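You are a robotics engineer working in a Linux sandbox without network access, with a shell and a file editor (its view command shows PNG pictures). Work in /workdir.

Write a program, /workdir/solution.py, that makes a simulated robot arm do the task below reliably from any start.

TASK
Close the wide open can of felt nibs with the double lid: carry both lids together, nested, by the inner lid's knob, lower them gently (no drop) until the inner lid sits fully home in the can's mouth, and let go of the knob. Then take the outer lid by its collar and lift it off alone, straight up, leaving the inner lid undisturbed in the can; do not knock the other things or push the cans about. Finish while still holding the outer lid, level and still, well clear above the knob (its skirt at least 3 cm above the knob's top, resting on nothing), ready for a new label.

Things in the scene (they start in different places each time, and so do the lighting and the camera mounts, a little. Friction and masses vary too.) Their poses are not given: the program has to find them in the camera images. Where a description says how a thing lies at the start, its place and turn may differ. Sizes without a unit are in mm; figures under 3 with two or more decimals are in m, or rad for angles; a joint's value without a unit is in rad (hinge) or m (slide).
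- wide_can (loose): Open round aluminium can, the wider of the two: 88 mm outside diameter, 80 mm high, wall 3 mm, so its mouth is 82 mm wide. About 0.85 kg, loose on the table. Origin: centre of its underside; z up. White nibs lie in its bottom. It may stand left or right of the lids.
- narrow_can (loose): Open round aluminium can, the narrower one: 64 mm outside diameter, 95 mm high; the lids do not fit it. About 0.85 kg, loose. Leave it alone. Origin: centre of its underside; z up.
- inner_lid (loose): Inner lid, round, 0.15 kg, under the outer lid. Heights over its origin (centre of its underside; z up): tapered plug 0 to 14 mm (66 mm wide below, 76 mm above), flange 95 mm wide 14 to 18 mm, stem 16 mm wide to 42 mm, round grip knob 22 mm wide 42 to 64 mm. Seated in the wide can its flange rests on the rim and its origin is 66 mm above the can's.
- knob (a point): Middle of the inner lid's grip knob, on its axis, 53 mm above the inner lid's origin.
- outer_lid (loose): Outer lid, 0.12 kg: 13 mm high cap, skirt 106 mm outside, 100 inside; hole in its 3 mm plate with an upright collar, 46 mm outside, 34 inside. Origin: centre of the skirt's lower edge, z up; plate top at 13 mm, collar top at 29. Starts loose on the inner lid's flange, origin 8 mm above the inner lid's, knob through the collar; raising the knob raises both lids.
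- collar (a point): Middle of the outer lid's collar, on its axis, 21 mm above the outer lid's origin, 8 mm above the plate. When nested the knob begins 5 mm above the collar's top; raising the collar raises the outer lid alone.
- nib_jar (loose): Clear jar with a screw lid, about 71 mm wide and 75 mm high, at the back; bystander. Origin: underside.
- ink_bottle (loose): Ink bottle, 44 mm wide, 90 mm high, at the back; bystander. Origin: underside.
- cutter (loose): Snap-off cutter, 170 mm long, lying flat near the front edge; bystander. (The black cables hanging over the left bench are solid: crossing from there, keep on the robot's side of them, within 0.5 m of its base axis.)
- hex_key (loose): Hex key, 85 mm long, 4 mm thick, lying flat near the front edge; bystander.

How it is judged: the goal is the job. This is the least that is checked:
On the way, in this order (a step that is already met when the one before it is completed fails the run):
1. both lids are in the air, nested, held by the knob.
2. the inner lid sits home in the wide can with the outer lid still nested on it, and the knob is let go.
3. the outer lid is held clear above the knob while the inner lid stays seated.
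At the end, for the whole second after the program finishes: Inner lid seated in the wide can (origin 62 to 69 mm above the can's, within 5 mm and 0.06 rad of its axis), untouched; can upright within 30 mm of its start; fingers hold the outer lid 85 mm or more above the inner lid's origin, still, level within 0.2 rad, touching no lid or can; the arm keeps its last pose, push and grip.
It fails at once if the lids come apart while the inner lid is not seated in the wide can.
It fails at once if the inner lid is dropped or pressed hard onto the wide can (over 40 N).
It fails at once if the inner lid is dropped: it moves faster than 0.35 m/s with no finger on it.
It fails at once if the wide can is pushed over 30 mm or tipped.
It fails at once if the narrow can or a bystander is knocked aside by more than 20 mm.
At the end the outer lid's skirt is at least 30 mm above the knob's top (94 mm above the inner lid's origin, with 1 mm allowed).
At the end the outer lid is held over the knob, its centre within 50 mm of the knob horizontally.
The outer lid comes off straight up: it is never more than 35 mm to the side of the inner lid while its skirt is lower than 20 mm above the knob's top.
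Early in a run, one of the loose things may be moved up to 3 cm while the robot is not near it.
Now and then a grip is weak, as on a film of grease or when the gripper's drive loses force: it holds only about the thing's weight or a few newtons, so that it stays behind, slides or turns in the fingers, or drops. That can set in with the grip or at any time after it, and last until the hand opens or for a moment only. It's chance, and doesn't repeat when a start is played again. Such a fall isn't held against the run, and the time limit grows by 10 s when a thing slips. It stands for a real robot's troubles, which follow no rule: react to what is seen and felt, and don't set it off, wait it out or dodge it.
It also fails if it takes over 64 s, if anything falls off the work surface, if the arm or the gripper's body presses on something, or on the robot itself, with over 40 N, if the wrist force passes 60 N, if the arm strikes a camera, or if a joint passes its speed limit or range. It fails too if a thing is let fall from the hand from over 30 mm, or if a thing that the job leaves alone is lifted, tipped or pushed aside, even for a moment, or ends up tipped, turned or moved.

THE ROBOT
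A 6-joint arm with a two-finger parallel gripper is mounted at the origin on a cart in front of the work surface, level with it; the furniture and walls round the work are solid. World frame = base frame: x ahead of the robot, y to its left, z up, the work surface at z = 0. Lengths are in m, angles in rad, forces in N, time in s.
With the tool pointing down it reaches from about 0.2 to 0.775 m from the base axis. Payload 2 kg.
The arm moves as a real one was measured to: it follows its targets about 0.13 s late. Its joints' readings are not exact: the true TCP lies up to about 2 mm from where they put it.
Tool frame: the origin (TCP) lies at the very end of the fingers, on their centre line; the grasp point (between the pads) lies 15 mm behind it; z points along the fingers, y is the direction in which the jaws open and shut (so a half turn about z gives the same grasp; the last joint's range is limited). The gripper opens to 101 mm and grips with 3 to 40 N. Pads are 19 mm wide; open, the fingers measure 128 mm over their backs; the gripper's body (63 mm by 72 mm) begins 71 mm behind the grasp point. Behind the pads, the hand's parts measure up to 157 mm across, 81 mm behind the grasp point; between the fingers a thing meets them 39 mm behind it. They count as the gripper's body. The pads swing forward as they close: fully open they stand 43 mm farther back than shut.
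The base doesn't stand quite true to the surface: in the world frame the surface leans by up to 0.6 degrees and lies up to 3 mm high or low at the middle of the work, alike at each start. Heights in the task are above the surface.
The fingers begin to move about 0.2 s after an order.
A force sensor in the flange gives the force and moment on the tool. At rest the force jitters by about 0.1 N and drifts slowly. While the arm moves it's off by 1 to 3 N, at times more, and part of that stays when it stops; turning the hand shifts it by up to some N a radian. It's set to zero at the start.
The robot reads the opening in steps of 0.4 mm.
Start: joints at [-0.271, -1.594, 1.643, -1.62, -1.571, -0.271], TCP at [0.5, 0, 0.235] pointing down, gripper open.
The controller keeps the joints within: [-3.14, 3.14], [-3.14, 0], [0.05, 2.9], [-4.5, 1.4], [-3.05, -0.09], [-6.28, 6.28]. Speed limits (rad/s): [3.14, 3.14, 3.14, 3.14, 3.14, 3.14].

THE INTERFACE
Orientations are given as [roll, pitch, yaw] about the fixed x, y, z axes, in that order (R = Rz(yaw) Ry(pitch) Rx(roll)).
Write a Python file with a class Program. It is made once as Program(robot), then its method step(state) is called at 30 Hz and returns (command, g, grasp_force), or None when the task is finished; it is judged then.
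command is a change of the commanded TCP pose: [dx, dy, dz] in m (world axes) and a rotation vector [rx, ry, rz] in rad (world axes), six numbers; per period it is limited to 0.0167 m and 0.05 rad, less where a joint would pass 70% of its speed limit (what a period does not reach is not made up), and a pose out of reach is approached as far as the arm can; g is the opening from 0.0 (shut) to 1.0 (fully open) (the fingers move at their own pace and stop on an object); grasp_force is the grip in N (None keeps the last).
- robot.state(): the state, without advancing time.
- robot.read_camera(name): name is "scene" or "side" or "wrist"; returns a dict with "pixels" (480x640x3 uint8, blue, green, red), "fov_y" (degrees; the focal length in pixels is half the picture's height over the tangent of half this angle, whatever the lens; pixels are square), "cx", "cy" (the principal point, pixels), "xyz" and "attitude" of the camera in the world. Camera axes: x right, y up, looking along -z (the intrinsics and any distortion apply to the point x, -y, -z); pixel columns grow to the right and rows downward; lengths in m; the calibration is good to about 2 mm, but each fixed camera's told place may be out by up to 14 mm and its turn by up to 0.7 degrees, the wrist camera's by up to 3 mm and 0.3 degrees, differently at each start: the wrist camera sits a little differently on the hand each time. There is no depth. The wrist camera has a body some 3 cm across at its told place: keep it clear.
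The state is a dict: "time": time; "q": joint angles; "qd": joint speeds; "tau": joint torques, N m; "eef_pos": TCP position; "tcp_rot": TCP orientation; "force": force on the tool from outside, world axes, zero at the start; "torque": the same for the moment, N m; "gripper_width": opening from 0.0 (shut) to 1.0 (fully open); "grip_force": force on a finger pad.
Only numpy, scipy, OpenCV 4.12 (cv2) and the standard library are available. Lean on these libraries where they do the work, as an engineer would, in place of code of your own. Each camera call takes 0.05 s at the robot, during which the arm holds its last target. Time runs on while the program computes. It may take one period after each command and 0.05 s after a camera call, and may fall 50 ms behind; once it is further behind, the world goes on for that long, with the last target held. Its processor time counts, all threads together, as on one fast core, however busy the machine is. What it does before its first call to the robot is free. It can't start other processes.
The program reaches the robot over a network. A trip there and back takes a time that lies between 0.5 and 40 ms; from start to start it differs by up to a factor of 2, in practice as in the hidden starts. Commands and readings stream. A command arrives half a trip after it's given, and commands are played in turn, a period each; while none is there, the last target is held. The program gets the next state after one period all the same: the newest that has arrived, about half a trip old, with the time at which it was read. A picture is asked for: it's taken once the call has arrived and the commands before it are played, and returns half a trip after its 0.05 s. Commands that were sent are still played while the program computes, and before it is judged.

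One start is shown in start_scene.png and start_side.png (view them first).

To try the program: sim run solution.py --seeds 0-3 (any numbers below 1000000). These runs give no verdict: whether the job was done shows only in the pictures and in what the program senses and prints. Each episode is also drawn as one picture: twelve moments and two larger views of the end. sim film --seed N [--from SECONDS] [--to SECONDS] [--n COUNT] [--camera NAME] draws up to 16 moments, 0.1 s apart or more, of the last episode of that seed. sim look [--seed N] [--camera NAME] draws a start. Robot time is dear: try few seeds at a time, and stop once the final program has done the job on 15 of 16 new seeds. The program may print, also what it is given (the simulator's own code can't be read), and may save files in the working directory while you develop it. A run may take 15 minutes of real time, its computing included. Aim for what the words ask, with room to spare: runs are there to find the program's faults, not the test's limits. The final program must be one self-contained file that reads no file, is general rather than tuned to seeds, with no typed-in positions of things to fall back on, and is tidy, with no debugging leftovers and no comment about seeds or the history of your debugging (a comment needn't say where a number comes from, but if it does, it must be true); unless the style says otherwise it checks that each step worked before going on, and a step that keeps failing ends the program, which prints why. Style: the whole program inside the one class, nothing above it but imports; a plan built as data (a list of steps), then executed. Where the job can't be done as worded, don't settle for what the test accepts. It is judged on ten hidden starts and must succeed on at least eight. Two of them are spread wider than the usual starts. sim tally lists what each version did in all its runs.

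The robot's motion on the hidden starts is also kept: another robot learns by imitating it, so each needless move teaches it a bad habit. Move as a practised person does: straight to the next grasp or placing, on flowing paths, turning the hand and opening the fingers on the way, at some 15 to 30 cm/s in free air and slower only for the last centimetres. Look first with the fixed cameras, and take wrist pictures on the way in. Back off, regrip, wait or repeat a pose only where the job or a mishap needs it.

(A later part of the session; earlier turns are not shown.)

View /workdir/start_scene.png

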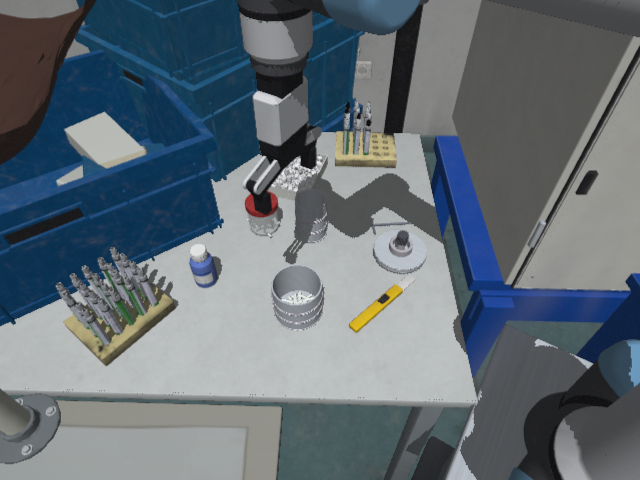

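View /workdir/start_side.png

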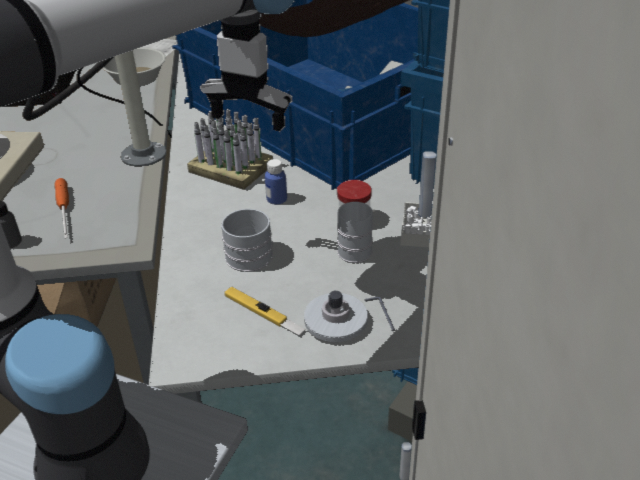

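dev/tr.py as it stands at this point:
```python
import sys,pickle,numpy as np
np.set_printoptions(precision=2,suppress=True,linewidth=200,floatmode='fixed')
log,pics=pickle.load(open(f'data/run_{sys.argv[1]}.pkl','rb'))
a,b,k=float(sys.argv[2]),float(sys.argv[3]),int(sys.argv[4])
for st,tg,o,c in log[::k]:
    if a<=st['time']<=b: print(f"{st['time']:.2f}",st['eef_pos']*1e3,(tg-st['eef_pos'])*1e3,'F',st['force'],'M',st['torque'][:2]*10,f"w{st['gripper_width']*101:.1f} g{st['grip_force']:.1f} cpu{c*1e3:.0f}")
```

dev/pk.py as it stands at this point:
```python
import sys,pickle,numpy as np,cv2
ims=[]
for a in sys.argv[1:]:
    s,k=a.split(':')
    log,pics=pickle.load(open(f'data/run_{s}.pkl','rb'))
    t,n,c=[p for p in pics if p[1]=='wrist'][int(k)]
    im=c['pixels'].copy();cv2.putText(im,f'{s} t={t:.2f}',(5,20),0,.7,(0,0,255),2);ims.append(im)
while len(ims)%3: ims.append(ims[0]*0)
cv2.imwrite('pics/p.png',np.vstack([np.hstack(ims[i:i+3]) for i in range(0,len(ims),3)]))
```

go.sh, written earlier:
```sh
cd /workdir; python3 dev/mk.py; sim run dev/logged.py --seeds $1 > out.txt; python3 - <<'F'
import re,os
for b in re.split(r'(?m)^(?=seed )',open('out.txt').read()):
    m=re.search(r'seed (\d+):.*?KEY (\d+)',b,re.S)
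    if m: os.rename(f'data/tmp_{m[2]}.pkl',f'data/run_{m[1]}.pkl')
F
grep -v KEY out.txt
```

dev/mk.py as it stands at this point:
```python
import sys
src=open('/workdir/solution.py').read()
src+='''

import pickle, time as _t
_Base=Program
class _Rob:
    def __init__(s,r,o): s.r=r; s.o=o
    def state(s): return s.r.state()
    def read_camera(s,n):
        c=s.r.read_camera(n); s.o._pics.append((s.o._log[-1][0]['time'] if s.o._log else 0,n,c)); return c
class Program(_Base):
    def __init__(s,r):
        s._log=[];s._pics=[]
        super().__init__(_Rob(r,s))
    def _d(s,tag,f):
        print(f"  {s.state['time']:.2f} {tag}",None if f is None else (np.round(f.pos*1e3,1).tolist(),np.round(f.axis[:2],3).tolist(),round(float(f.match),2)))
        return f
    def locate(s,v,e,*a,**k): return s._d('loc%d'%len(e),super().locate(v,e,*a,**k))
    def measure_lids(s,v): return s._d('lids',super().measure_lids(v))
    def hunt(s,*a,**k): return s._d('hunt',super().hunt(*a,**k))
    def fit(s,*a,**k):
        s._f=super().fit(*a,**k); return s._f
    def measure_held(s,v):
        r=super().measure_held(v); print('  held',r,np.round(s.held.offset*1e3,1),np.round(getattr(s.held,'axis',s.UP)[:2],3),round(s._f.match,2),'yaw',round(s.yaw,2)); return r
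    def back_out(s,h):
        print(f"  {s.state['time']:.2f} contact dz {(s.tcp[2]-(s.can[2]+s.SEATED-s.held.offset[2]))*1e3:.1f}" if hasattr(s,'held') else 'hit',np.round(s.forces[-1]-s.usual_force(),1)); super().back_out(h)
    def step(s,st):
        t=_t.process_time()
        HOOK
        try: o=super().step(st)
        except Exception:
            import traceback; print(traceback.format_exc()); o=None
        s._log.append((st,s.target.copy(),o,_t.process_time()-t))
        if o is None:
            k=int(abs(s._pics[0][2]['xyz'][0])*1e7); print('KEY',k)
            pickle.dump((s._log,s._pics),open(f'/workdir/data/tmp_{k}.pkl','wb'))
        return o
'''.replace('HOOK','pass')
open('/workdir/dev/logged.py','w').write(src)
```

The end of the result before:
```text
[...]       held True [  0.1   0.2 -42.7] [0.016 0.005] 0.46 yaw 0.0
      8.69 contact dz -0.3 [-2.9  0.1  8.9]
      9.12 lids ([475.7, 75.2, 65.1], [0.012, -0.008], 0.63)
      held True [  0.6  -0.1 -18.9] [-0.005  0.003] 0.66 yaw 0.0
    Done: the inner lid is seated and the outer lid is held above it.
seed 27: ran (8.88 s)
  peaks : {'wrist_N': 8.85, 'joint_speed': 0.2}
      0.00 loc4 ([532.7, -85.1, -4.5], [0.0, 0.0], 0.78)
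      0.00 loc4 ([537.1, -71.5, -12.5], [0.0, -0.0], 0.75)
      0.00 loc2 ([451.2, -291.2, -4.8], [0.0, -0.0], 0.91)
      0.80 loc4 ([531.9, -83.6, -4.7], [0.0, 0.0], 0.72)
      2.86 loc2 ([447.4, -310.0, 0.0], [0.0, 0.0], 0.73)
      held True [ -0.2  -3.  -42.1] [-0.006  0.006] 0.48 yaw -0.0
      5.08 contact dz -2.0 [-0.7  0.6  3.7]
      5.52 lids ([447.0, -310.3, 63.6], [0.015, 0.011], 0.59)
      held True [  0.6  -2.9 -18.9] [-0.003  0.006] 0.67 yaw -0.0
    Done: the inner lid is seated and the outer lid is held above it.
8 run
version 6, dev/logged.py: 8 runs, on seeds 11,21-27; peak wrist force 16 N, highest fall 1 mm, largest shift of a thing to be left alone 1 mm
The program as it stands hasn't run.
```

```bash
cd /workdir; python3 dev/tr.py 26 1.8 6 2; python3 dev/pk.py 26:2 26:3 26:4 23:1 23:2 23:3 27:2 22:2 21:3; ls pics | grep -e _23 -e _26
```

View /workdir/pics/p.png

```text
1.84 [ 417.97 -203.42   73.09] [  0.73  -0.17 -23.44] F [-0.41  0.41  0.10] M [0.06 0.03] w45.9 g0.0 cpu0
1.91 [ 418.25 -203.54   64.54] [  0.65  -0.08 -20.60] F [-0.26 -0.25 -0.23] M [-0.15  0.08] w45.9 g0.0 cpu0
1.98 [ 418.49 -203.57   56.45] [  0.52  -0.08 -15.56] F [ 0.17  1.47 -0.65] M [ 0.05 -0.09] w45.9 g0.0 cpu1
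2.04 [ 418.66 -203.57   49.51] [ 0.36 -0.08 -8.90] F [-0.27  0.23 -0.40] M [-0.11  0.14] w45.9 g0.0 cpu0
2.11 [ 418.75 -203.51   44.50] [ 0.28 -0.14 -3.90] F [-0.34  0.48 -0.21] M [0.03 0.10] w45.9 g0.0 cpu0
2.17 [ 418.88 -203.57   42.04] [ 0.15 -0.08 -1.44] F [ 0.30  0.53 -0.80] M [ 0.00 -0.14] w45.9 g0.0 cpu0
2.24 [ 418.92 -203.58   41.03] [ 0.11 -0.08 -0.42] F [ 0.20  0.40 -0.20] M [-0.10 -0.13] w43.9 g0.0 cpu0
2.31 [ 418.98 -203.61   40.72] [ 0.05 -0.04 -0.12] F [ 0.13 -0.12 -0.33] M [-0.07 -0.10] w35.6 g0.0 cpu0
2.38 [ 419.00 -203.64   40.63] [ 0.02 -0.01 -0.03] F [ 0.08  0.05 -0.23] M [-0.01 -0.08] w27.3 g0.0 cpu0
2.44 [ 419.12 -203.68   40.73] [-0.09  0.03 -0.13] F [-0.26  1.38  2.13] M [1.87 1.36] w21.4 g11.9 cpu0
2.51 [ 419.13 -203.68   40.73] [-0.10  0.03  0.52] F [-0.05  1.10  2.80] M [2.56 1.23] w21.4 g11.9 cpu0
2.58 [ 419.13 -203.68   40.74] [-0.10  0.03  5.34] F [-0.37  1.06  2.71] M [2.61 1.28] w21.4 g11.9 cpu0
2.64 [ 419.01 -203.63   40.95] [ 0.02 -0.02 13.88] F [ 0.48 -0.70 -1.29] M [-2.33 -0.28] w21.8 g6.2 cpu0
2.71 [ 418.83 -203.58   43.16] [ 0.19 -0.07 23.42] F [ 0.41 -0.22 -1.24] M [-2.52  0.07] w21.8 g5.2 cpu0
2.77 [ 418.79 -203.56   48.73] [ 0.23 -0.09 31.66] F [ 0.36 -0.26 -1.97] M [-2.22 -0.17] w21.8 g4.1 cpu0
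2.84 [ 418.86 -203.59   57.65] [ 0.17 -0.06 37.66] F [-0.18 -0.02 -1.83] M [-1.26 -0.16] w21.4 g4.7 cpu0
2.91 [ 418.97 -203.65   69.30] [ 0.06 -0.01 41.06] F [ 0.03  0.90 -0.61] M [-0.12  0.02] w15.4 g0.0 cpu0
2.98 [ 419.10 -203.73   82.86] [-0.08  0.08 39.44] F [-0.36  1.10 -0.65] M [ 0.09 -0.23] w2.0 g0.0 cpu0
3.04 [ 419.22 -203.83   97.36] [-0.19  0.18 28.31] F [-0.21  0.01 -0.70] M [ 0.12 -0.18] w0.0 g0.0 cpu0
3.11 [ 419.37 -203.97  110.94] [-0.35  0.32 14.73] F [0.70 0.95 0.77] M [ 0.01 -0.08] w-0.0 g0.0 cpu0
3.17 [ 419.49 -204.07  120.04] [-0.47  0.42  5.63] F [-0.30  0.35  0.51] M [ 0.11 -0.28] w-0.0 g0.0 cpu0
3.24 [ 419.34 -203.93  123.83] [-0.32  0.28  1.84] F [-0.02  0.54  0.45] M [ 0.10 -0.02] w-0.0 g0.0 cpu0
3.31 [ 419.17 -203.78  125.07] [-0.14  0.13  0.60] F [ 0.33  0.10 -0.34] M [ 0.11 -0.09] w-0.0 g0.0 cpu0
3.38 [ 419.08 -203.70  125.46] [-0.06  0.05  0.21] F [ 0.44  0.34 -0.27] M [ 0.04 -0.07] w-0.0 g0.0 cpu0
3.44 [ 419.04 -203.67  125.59] [-0.02  0.02  0.09] F [-0.06  0.33 -0.45] M [ 0.05 -0.13] w-0.0 g0.0 cpu0
3.51 [ 419.04 -203.65  125.63] [-0.01  0.00  0.04] F [ 0.30  0.32 -0.31] M [ 0.03 -0.11] w-0.0 g0.0 cpu0
3.58 [ 419.03 -203.66  125.65] [-0.00  0.01  0.03] F [ 0.28  0.49 -0.07] M [ 0.08 -0.00] w2.0 g0.0 cpu0
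3.64 [ 419.03 -203.66  125.66] [-0.00  0.01  0.01] F [ 0.05  0.49 -0.37] M [ 0.06 -0.13] w10.3 g0.0 cpu0
3.71 [ 419.02 -203.65  125.65] [ 0.01 -0.00  0.03] F [ 0.19  0.69 -0.22] M [0.21 0.01] w19.0 g0.0 cpu0
3.77 [ 419.03 -203.64  125.66] [-0.00 -0.01  0.02] F [0.17 0.52 0.12] M [ 0.10 -0.06] w27.3 g0.0 cpu0
3.84 [ 419.02 -203.65  125.66] [ 0.00 -0.00  0.01] F [-0.05  0.44 -0.18] M [ 0.08 -0.08] w35.6 g0.0 cpu0
3.91 [ 419.02 -203.65  125.65] [ 0.01 -0.00 -0.19] F [ 0.17  0.57 -0.15] M [0.14 0.02] w44.3 g0.0 cpu157
4.07 [ 419.01 -203.64  125.64] [ 0.02 -0.03 -2.26] F [ 0.30  0.26 -0.30] M [ 0.08 -0.02] w45.9 g0.0 cpu0
4.13 [ 419.04 -203.67  125.54] [ 0.01 -0.02 -6.16] F [0.09 0.43 0.13] M [ 0.11 -0.02] w45.9 g0.0 cpu0
4.20 [ 419.10 -203.73  124.60] [ -0.03   0.00 -10.82] F [-0.14  0.49  0.21] M [ 0.06 -0.06] w45.9 g0.0 cpu0
4.27 [ 419.11 -203.74  122.05] [ -0.02  -0.03 -15.13] F [0.66 0.29 0.39] M [ 0.09 -0.04] w45.9 g0.0 cpu0
4.33 [ 419.16 -203.80  117.86] [ -0.04  -0.02 -18.73] F [0.11 0.16 0.82] M [-0.05  0.05] w45.9 g0.0 cpu0
4.40 [ 419.20 -203.87  112.27] [ -0.05  -0.00 -21.51] F [-0.01  0.14  0.62] M [ 0.11 -0.09] w45.9 g0.0 cpu0
4.47 [ 419.22 -203.90  105.42] [ -0.03  -0.02 -23.31] F [ 0.09 -0.05  0.84] M [0.02 0.07] w45.9 g0.0 cpu0
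4.53 [ 419.24 -203.96   97.69] [ -0.02  -0.02 -24.15] F [0.64 0.49 1.05] M [-0.10  0.16] w45.9 g0.0 cpu0
4.60 [ 419.26 -203.99   89.42] [ -0.02  -0.04 -24.03] F [-0.23  0.09  0.16] M [-0.04 -0.01] w45.9 g0.0 cpu0
4.67 [ 419.29 -204.03   80.94] [ -0.01  -0.04 -22.96] F [ 0.07  0.66 -0.43] M [-0.00 -0.08] w45.9 g0.0 cpu0
4.73 [ 419.28 -204.06   72.56] [  0.01  -0.06 -20.92] F [-0.58 -0.40  0.14] M [-0.17  0.14] w45.9 g0.0 cpu0
4.80 [ 419.28 -204.08   64.65] [  0.03  -0.07 -17.93] F [-0.19  0.27 -0.35] M [ 0.14 -0.03] w45.9 g0.0 cpu0
4.87 [ 419.27 -204.08   57.52] [  0.05  -0.08 -13.99] F [-1.06  0.23 -0.22] M [-0.12  0.10] w45.9 g0.0 cpu0
4.93 [ 419.25 -204.08   51.51] [ 0.08 -0.09 -9.09] F [-0.11 -0.41 -0.35] M [-0.05  0.08] w45.9 g0.0 cpu0
5.00 [ 419.23 -204.07   46.95] [ 0.10 -0.10 -4.53] F [-0.00  0.27 -0.56] M [-0.05  0.02] w45.9 g0.0 cpu0
5.07 [ 419.26 -204.13   44.28] [ 0.07 -0.05 -1.86] F [-0.03  0.37 -0.60] M [-0.11 -0.11] w45.9 g0.0 cpu0
5.13 [ 419.22 -204.09   43.00] [ 0.11 -0.08 -0.57] F [-0.27  0.03 -0.44] M [ 0.02 -0.01] w45.9 g0.0 cpu0
5.20 [ 419.27 -204.13   42.59] [ 0.06 -0.04 -0.17] F [ 0.00  0.38 -0.16] M [-0.07  0.01] w40.0 g0.0 cpu0
5.27 [ 419.29 -204.16   42.47] [ 0.03 -0.01 -0.04] F [ 0.29  0.33 -0.10] M [0.01 0.07] w31.3 g0.0 cpu0
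5.33 [ 419.32 -204.16   42.42] [ 0.01 -0.01  0.00] F [-0.20 -0.13  0.46] M [0.65 0.39] w23.0 g0.3 cpu0
5.40 [ 419.40 -204.21   42.54] [-0.07  0.04 -0.11] F [-0.63  1.01  2.91] M [1.90 1.16] w21.4 g11.9 cpu0
5.47 [ 419.41 -204.21   42.54] [-0.08  0.03  2.39] F [-0.08  1.07  2.77] M [2.17 1.39] w21.4 g11.9 cpu0
5.53 [ 419.40 -204.20   42.59] [-0.08  0.03  9.25] F [0.43 0.52 0.22] M [-0.01 -1.42] w21.4 g11.7 cpu0
5.60 [ 419.08 -203.95   43.35] [ 0.25 -0.22 18.83] F [-0.02  0.21 -4.18] M [0.20 0.51] w21.4 g11.3 cpu0
5.67 [ 418.91 -203.82   47.08] [ 0.41 -0.35 27.95] F [-0.36  0.41 -4.73] M [0.02 0.22] w21.4 g11.3 cpu0
5.73 [ 418.94 -203.86   54.36] [ 0.38 -0.32 35.07] F [-0.45  0.06 -4.77] M [-0.07  0.04] w21.4 g11.3 cpu0
5.80 [ 419.04 -203.93   64.71] [ 0.29 -0.24 39.74] F [-0.01  0.36 -5.06] M [ 0.04 -0.06] w21.4 g11.3 cpu0
5.87 [ 419.17 -204.05   77.38] [ 0.16 -0.13 41.77] F [-0.39 -0.19 -3.47] M [-0.09  0.04] w21.4 g11.3 cpu0
5.93 [ 419.29 -204.15   91.47] [ 0.12  0.38 41.10] F [-0.21 -0.05 -3.97] M [-0.01 -0.07] w21.4 g11.3 cpu0
6.00 [ 419.39 -204.24  106.05] [ 0.59  3.57 37.72] F [-0.34  0.09 -3.04] M [-0.05 -0.09] w21.4 g11.3 cpu0
film_44_23.png
film_44_26.png
```

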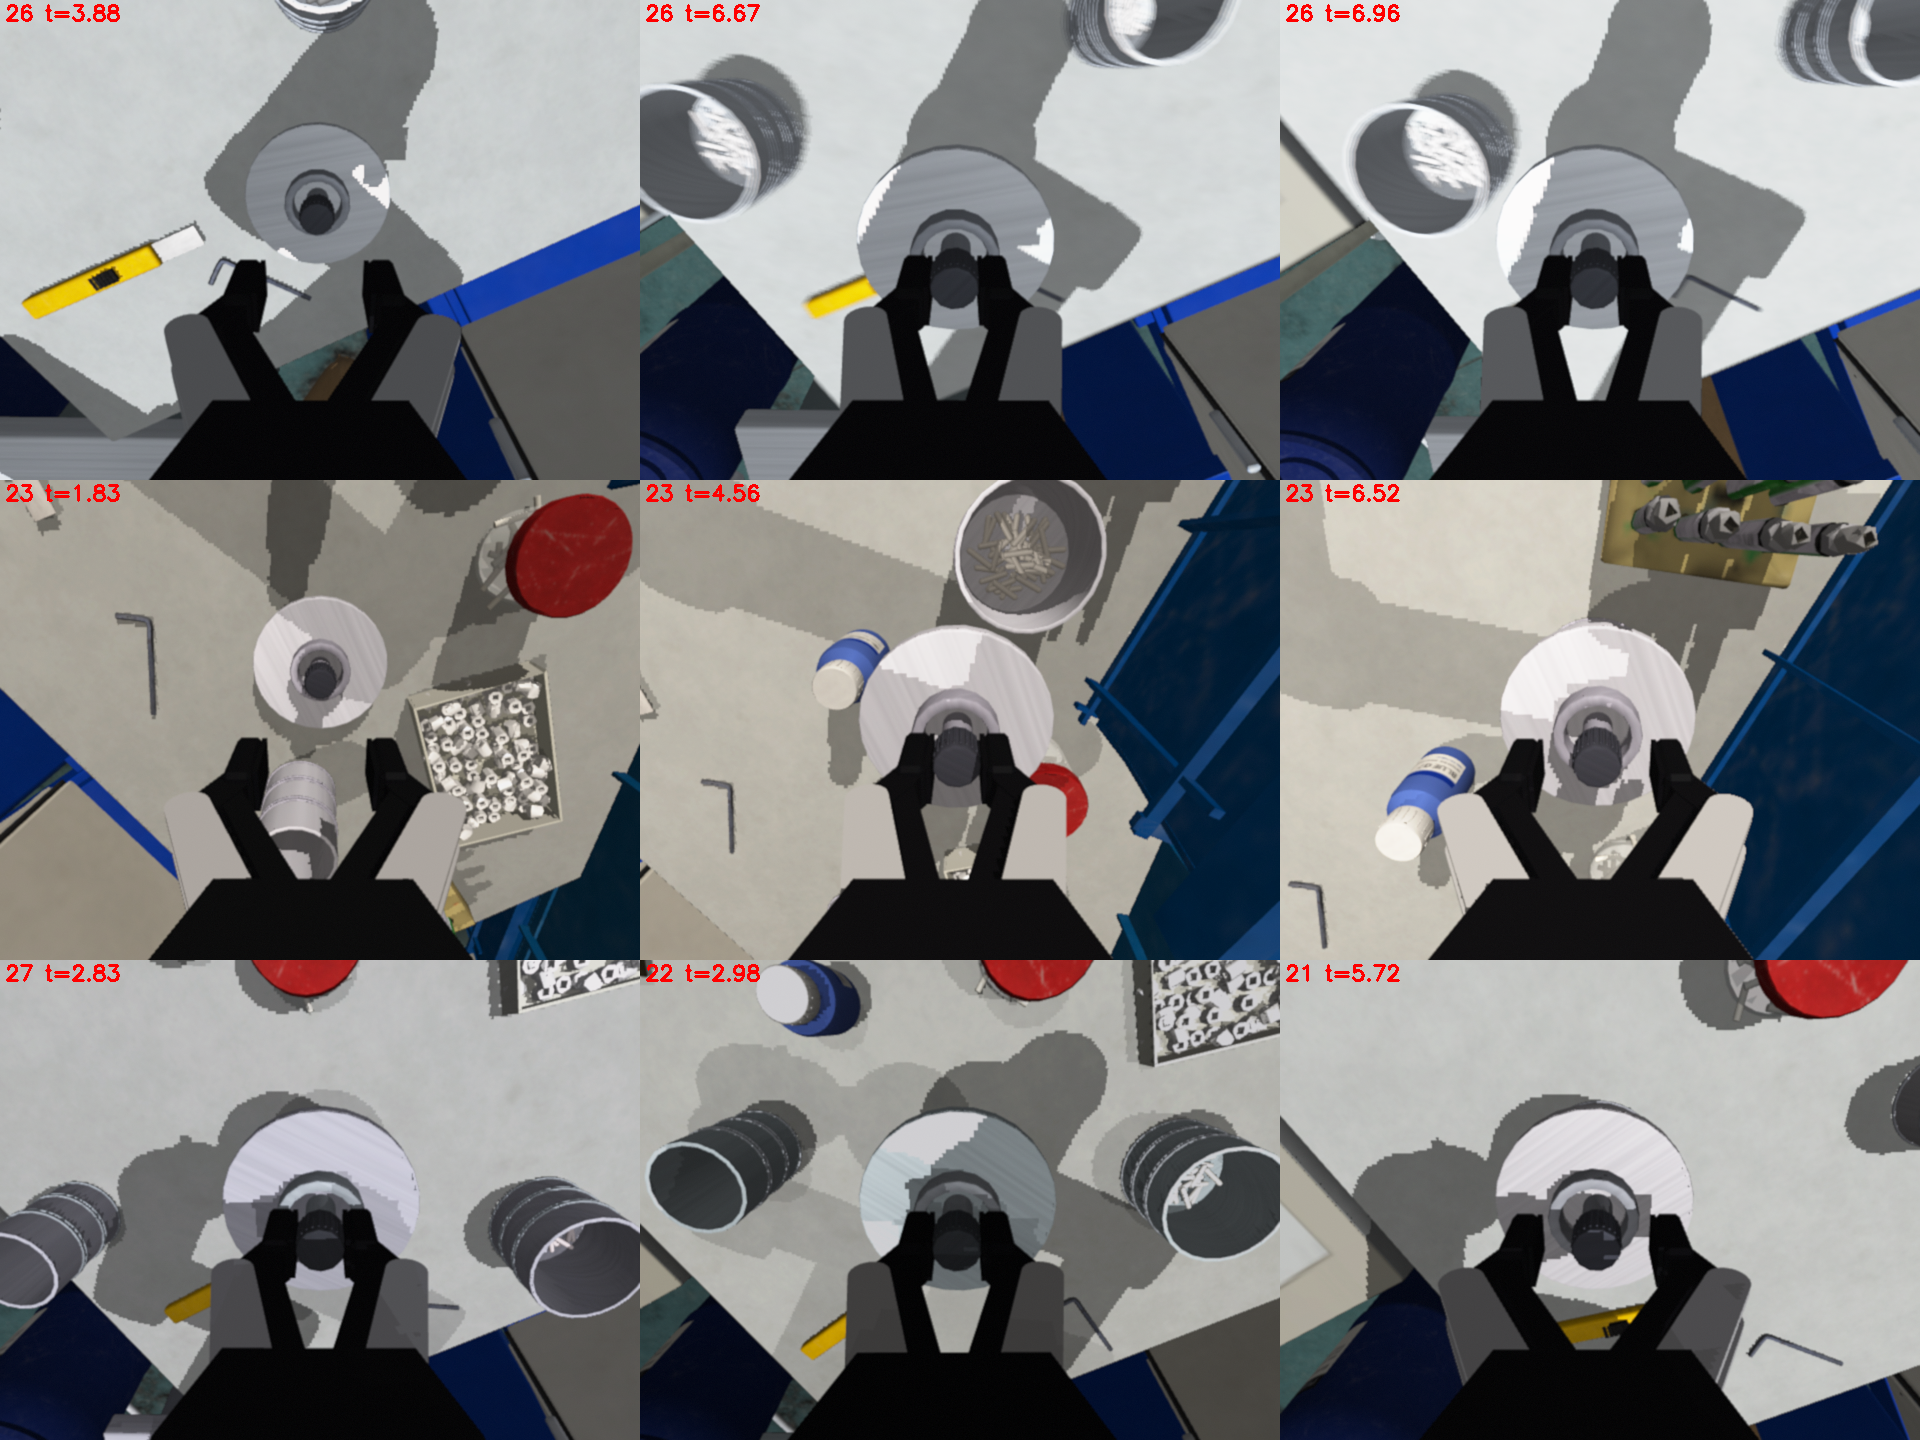

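```bash
cd /workdir; python3 - <<'E'
s=open('dev/mk.py').read()
s=s.replace("        s._log.append(","        if o is not None and MODE: o=s._fault(o)\n        s._log.append(")
s=s.replace("    def _d(s","""    _t0=None
    def _fault(s,o):
        t=s.state['time']
        if s._t0 is None and s.can is not None:
            d=s.apart(s.tcp,s.can);k=s.holds(s.KNOB) and s.state['grip_force']>5;c=s.holds(s.COLLAR) and s.state['grip_force']>5;z=s.tcp[2]
            go={'lift':k and z>.06,'mid':k and z>.14 and d<.19,'near':k and d<.085,'edge':k and d<.05,'desc':k and d<.005 and z<.145,'olift':c and z>.10,'otop':c and z>.17}[MODE]
            if go: s._t0=t; s._w=s.width; print('  FAULT',MODE,round(t,2))
        if s._t0 is not None and t-s._t0<.25: return o[0],(s._w+.004)/.101,o[2]
        return o
    def _d(s""")
s=s.replace(".replace('HOOK','pass')",".replace('HOOK','pass').replace('MODE',repr(sys.argv[1] if len(sys.argv)>1 else ''))")
open('dev/mk.py','w').write(s)
E
sed -i 's,python3 dev/mk.py;,python3 dev/mk.py $2;,' dev/go.sh; bash dev/go.sh 30-31 mid;  bash dev/go.sh 32-33 near; bash dev/go.sh 34-35 edge; bash dev/go.sh 36-37 otop; sim tally | tail -5
```

```text
seed 30: ran (16.22 s, 2.7 s of it while the program computed)
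  peaks : {'wrist_N': 9.46, 'joint_speed': 0.39}
      0.00 loc4 ([597.1, -31.7, -3.6], [-0.0, 0.0], 0.81)
      0.00 loc4 ([603.1, -30.6, -7.4], [0.0, 0.0], 0.7)
      0.00 loc2 ([584.5, 178.9, -3.3], [0.0, 0.0], 0.95)
      0.78 loc4 ([597.6, -31.6, -5.5], [-0.0, 0.0], 0.48)
      FAULT mid 2.9
      3.00 loc2 ([580.0, 176.6, -1.8], [-0.0, 0.0], 0.53)
      3.28 loc2 ([579.6, 177.6, -1.8], [-0.0, -0.0], 0.57)
      held False [ -0.  -0. -44.] [0. 0.] 0.14 yaw 0.55
    3.4 s, carry to can: the lids are not seen in the hand
      4.37 hunt None
      5.38 hunt ([524.6, 60.7, -5.2], [0.0, 0.0], 0.57)
      8.63 loc4 ([524.0, 59.4, -6.0], [-0.0, 0.0], 0.57)
      10.75 loc2 ([580.3, 177.5, -3.2], [0.0, 0.0], 0.57)
      10.87 loc2 ([579.8, 176.4, -1.9], [-0.0, -0.0], 0.69)
      held True [  1.    1.4 -40.5] [-0.008 -0.006] 0.47 yaw 0.55
      12.52 contact dz -0.7 [-1.6 -0.2  6.7]
      12.95 lids ([578.1, 176.1, 60.9], [0.05, -0.007], 0.48)
      held True [  1.7   0.3 -17.3] [-0.008 -0.011] 0.69 yaw 0.55
    Done: the inner lid is seated and the outer lid is held above it.
seed 31: ran (13.01 s)
  peaks : {'wrist_N': 20.54, 'joint_speed': 0.27}
      0.00 loc4 ([423.9, -132.0, -1.8], [0.0, 0.0], 0.73)
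      0.00 loc4 ([427.5, -135.4, -3.2], [0.0, 0.0], 0.75)
      0.00 loc2 ([530.3, -314.5, -0.1], [0.0, 0.0], 0.95)
      0.95 loc4 ([424.6, -131.5, -2.9], [0.0, 0.0], 0.68)
      FAULT mid 2.97
      3.07 loc2 ([525.6, -312.8, 0.8], [-0.0, 0.0], 0.72)
      held True [ -0.2  -3.1 -44.8] [ 0.    -0.002] 0.43 yaw -0.0
    3.5 s, carry to can: the lids slipped from the fingers
      4.55 hunt ([492.6, -153.0, -6.4], [0.0, 0.0], 0.65)
      5.77 loc4 ([492.2, -155.9, -4.1], [0.0, -0.0], 0.7)
      7.62 loc2 ([525.3, -312.3, 0.7], [0.0, 0.0], 0.75)
      held True [ -0.1  -2.2 -41. ] [-0.002  0.005] 0.41 yaw -0.0
      9.10 contact dz 4.7 [-2.7  4.4 15.4]
      9.20 lids ([525.5, -312.3, 64.5], [0.006, -0.009], 0.41)
      9.72 lids ([525.4, -311.9, 64.4], [0.006, -0.008], 0.61)
      held True [  0.4  -3.5 -19.2] [-0.003  0.01 ] 0.66 yaw -0.0
    Done: the inner lid is seated and the outer lid is held above it.
2 run
seed 32: ran (28.23 s, 11.49 s of it while the program computed)
  peaks : {'wrist_N': 4.56, 'joint_speed': 0.32}
      0.00 loc4 ([579.2, -72.2, -2.1], [0.0, -0.0], 0.76)
      0.00 loc4 ([573.7, -73.0, -4.0], [0.0, 0.0], 0.75)
      0.00 loc2 ([503.6, -209.7, 0.2], [0.0, 0.0], 0.97)
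      0.88 loc4 ([579.7, -70.8, -0.3], [0.0, -0.0], 0.52)
      2.73 loc2 ([507.4, -206.7, 1.3], [0.0, 0.0], 0.53)
      3.09 loc2 ([508.3, -206.7, 1.6], [-0.0, -0.0], 0.44)
      held True [ -1.4  -0.3 -44.5] [0.013 0.004] 0.44 yaw -0.04
    3.2 s, carry to can: the wide can is not where it was
      FAULT near 3.28
      held True [  3.2   1.9 -61.4] [-0.011  0.04 ] 0.29 yaw -0.04
    3.9 s, carry to can: the lids slipped from the fingers
      4.85 hunt None
      5.70 hunt None
      5.70 loc4 ([689.9, 38.5, 0.4], [-0.0, -0.0], 0.39)
      10.27 hunt ([595.0, -51.9, -15.1], [0.159, 0.046], 0.51)
      13.57 loc4 ([594.2, -54.8, -17.8], [0.159, 0.046], 0.3)
    13.6 s, reach for knob: the lid is not where it was
      13.97 hunt None
      15.19 hunt ([600.2, -51.4, -12.7], [0.072, -0.047], 0.54)
      17.76 loc4 ([597.8, -50.8, -21.7], [0.072, -0.047], 0.31)
    17.8 s, reach for knob: the lid is not where it was
      18.15 hunt None
      19.27 hunt ([599.0, -51.3, -14.3], [0.08, -0.05], 0.53)
      21.98 loc4 ([597.6, -50.7, -21.5], [0.08, -0.05], 0.33)
    22.0 s, reach for knob: the lid is not where it was
      22.38 hunt None
      23.58 hunt ([599.1, -51.3, -14.2], [0.079, -0.051], 0.54)
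      26.43 loc4 ([597.6, -50.6, -21.5], [0.079, -0.051], 0.31)
    26.4 s, reach for knob: the lid is not where it was
    Giving up: 'reach for knob' failed 4 times.
seed 33: stopped at 9.77 s: the force at the wrist passed 60 N (9.77 s, 0.11 s of it while the program computed)
  peaks : {'wrist_N': 64.93, 'joint_speed': 0.19}
      0.00 loc4 ([559.7, -67.0, -4.8], [-0.0, -0.0], 0.81)
      0.00 loc4 ([549.8, -78.8, -8.6], [0.0, 0.0], 0.75)
      0.00 loc2 ([490.9, -245.6, -1.5], [0.0, 0.0], 0.99)
      0.78 loc4 ([559.9, -65.9, -5.6], [0.0, -0.0], 0.63)
    2.4 s, carry to can: the lids slipped from the fingers
      3.33 hunt ([559.2, -67.5, -4.0], [0.0, 0.0], 0.72)
    5.3 s, carry to can: the lids slipped from the fingers
      6.27 hunt ([559.2, -68.7, -4.1], [0.0, 0.0], 0.76)
      8.57 loc2 ([502.4, -236.3, -1.0], [0.0, -0.0], 0.82)
      held True [ -0.   -0.7 -42.4] [-0.011  0.006] 0.39 yaw -0.0
      FAULT near 9.08
    9.7 s, seat inner lid: the lids slipped from the fingers
2 run
seed 34: stopped at 4.19 s: the force at the wrist passed 60 N (4.19 s)
  peaks : {'wrist_N': 61.36, 'joint_speed': 0.49}
      0.00 loc4 ([439.7, -53.8, -1.9], [0.0, 0.0], 0.79)
      0.00 loc4 ([449.5, -55.5, -1.6], [0.0, 0.0], 0.75)
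      0.00 loc2 ([603.9, 120.6, -0.6], [0.0, 0.0], 0.97)
      0.77 loc4 ([439.7, -54.2, -2.1], [0.0, 0.0], 0.76)
      3.29 loc2 ([595.7, 118.4, -1.4], [0.0, 0.0], 0.83)
      held True [ -0.5   0.2 -42.5] [0.    0.013] 0.46 yaw 0.49
      FAULT edge 3.55
      4.12 contact dz 20.8 [-9.   7.2 40.1]
seed 35: ran (9.15 s)
  peaks : {'wrist_N': 3.67, 'joint_speed': 0.21}
      0.00 loc4 ([495.9, -3.3, -5.3], [0.0, 0.0], 0.79)
      0.00 loc4 ([497.7, -22.3, -5.2], [0.0, 0.0], 0.73)
      0.00 loc2 ([495.5, -347.3, 0.0], [0.0, 0.0], 0.93)
      0.80 loc4 ([495.2, -3.1, -5.1], [0.0, 0.0], 0.75)
      3.46 loc2 ([494.0, -327.5, -2.0], [0.0, 0.0], 0.91)
      held True [ -0.8  -0.9 -42.7] [ 0.012 -0.001] 0.46 yaw -0.0
      FAULT edge 4.08
      4.35 contact dz 47.1 [-0.6  0.   3.7]
      4.65 lids ([493.7, -329.3, 62.1], [0.015, 0.004], 0.65)
      5.34 lids ([493.8, -329.3, 62.1], [0.014, 0.004], 0.74)
      held True [  0.4  -1.3 -18.8] [-0.     0.008] 0.71 yaw -0.0
    Done: the inner lid is seated and the outer lid is held above it.
2 run
seed 36: ran (13.83 s)
  peaks : {'wrist_N': 16.96, 'joint_speed': 0.21}
      0.00 loc4 ([397.9, -205.1, -4.0], [0.0, 0.0], 0.72)
      0.00 loc4 ([392.2, -199.4, -9.6], [0.0, -0.0], 0.75)
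      0.00 loc2 ([418.5, 73.4, -1.1], [-0.0, 0.0], 0.74)
      1.30 loc4 ([398.4, -204.6, -4.4], [0.0, 0.0], 0.75)
      3.76 loc2 ([426.5, 64.4, -2.8], [0.0, -0.0], 0.93)
      held True [ -0.6  -2.  -42.5] [0.01  0.001] 0.44 yaw 0.0
      5.65 contact dz -0.4 [-2.  -0.8  3.8]
      6.08 lids ([426.4, 64.3, 62.7], [0.007, 0.005], 0.61)
      FAULT otop 7.67
      held True [  8.4   4.6 -35.3] [-0.002 -0.102] 0.37 yaw 0.0
    8.0 s, lift outer lid: the outer lid has shifted in the fingers
      held False [  8.4   4.6 -35.3] [-0.002 -0.102] 0.17 yaw 0.0
      9.44 hunt ([427.0, 62.7, 62.3], [0.0, 0.0], 0.91)
      held True [ -1.2  -1.8 -18.6] [-0.003  0.005] 0.68 yaw 0.0
    Done: the inner lid is seated and the outer lid is held above it.
seed 37: ran (12.26 s, 0.05 s of it while the program computed)
  peaks : {'wrist_N': 12.45, 'joint_speed': 0.26}
      0.00 loc4 ([528.8, -149.3, -4.9], [0.0, 0.0], 0.76)
      0.00 loc4 ([535.5, -148.1, -6.1], [0.0, 0.0], 0.72)
      0.00 loc2 ([430.0, -217.2, 0.2], [0.0, 0.0], 0.92)
      1.00 loc4 ([528.5, -147.1, -5.3], [0.0, 0.0], 0.8)
      2.82 loc2 ([424.6, -219.0, -1.4], [0.0, 0.0], 0.77)
      held True [ -0.6   0.4 -42.2] [0.002 0.008] 0.46 yaw -0.56
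      4.77 contact dz -1.4 [-1.4  1.4  9.3]
      5.17 lids ([424.4, -218.9, 62.7], [0.01, -0.003], 0.62)
      FAULT otop 6.72
      held True [ -0.2  -0.2 -34.2] [0.009 0.001] 0.68 yaw -0.56
    7.0 s, lift outer lid: the outer lid has shifted in the fingers
      held False [ -0.2  -0.2 -34.2] [0.009 0.001] 0.09 yaw -0.56
      8.07 hunt ([426.9, -219.9, 61.5], [0.0, 0.0], 0.84)
      held True [ -0.8   0.2 -19.1] [-0.002  0.002] 0.64 yaw -0.56
    Done: the inner lid is seated and the outer lid is held above it.
2 run
version 7, dev/logged.py: 2 runs, on seeds 30-31; peak wrist force 20 N, highest fall 78 mm, largest shift of a thing to be left alone 2 mm
version 8, dev/logged.py: 2 runs, on seeds 32-33; peak wrist force 65 N, highest fall 34 mm, largest shift of a thing to be left alone 9 mm
version 9, dev/logged.py: 2 runs, on seeds 34-35; peak wrist force 61 N, highest fall 32 mm, largest shift of a thing to be left alone 0 mm
version 10, dev/logged.py: 2 runs, on seeds 36-37; peak wrist force 17 N, highest fall 85 mm, largest shift of a thing to be left alone 0 mm
The program as it stands hasn't run.
```

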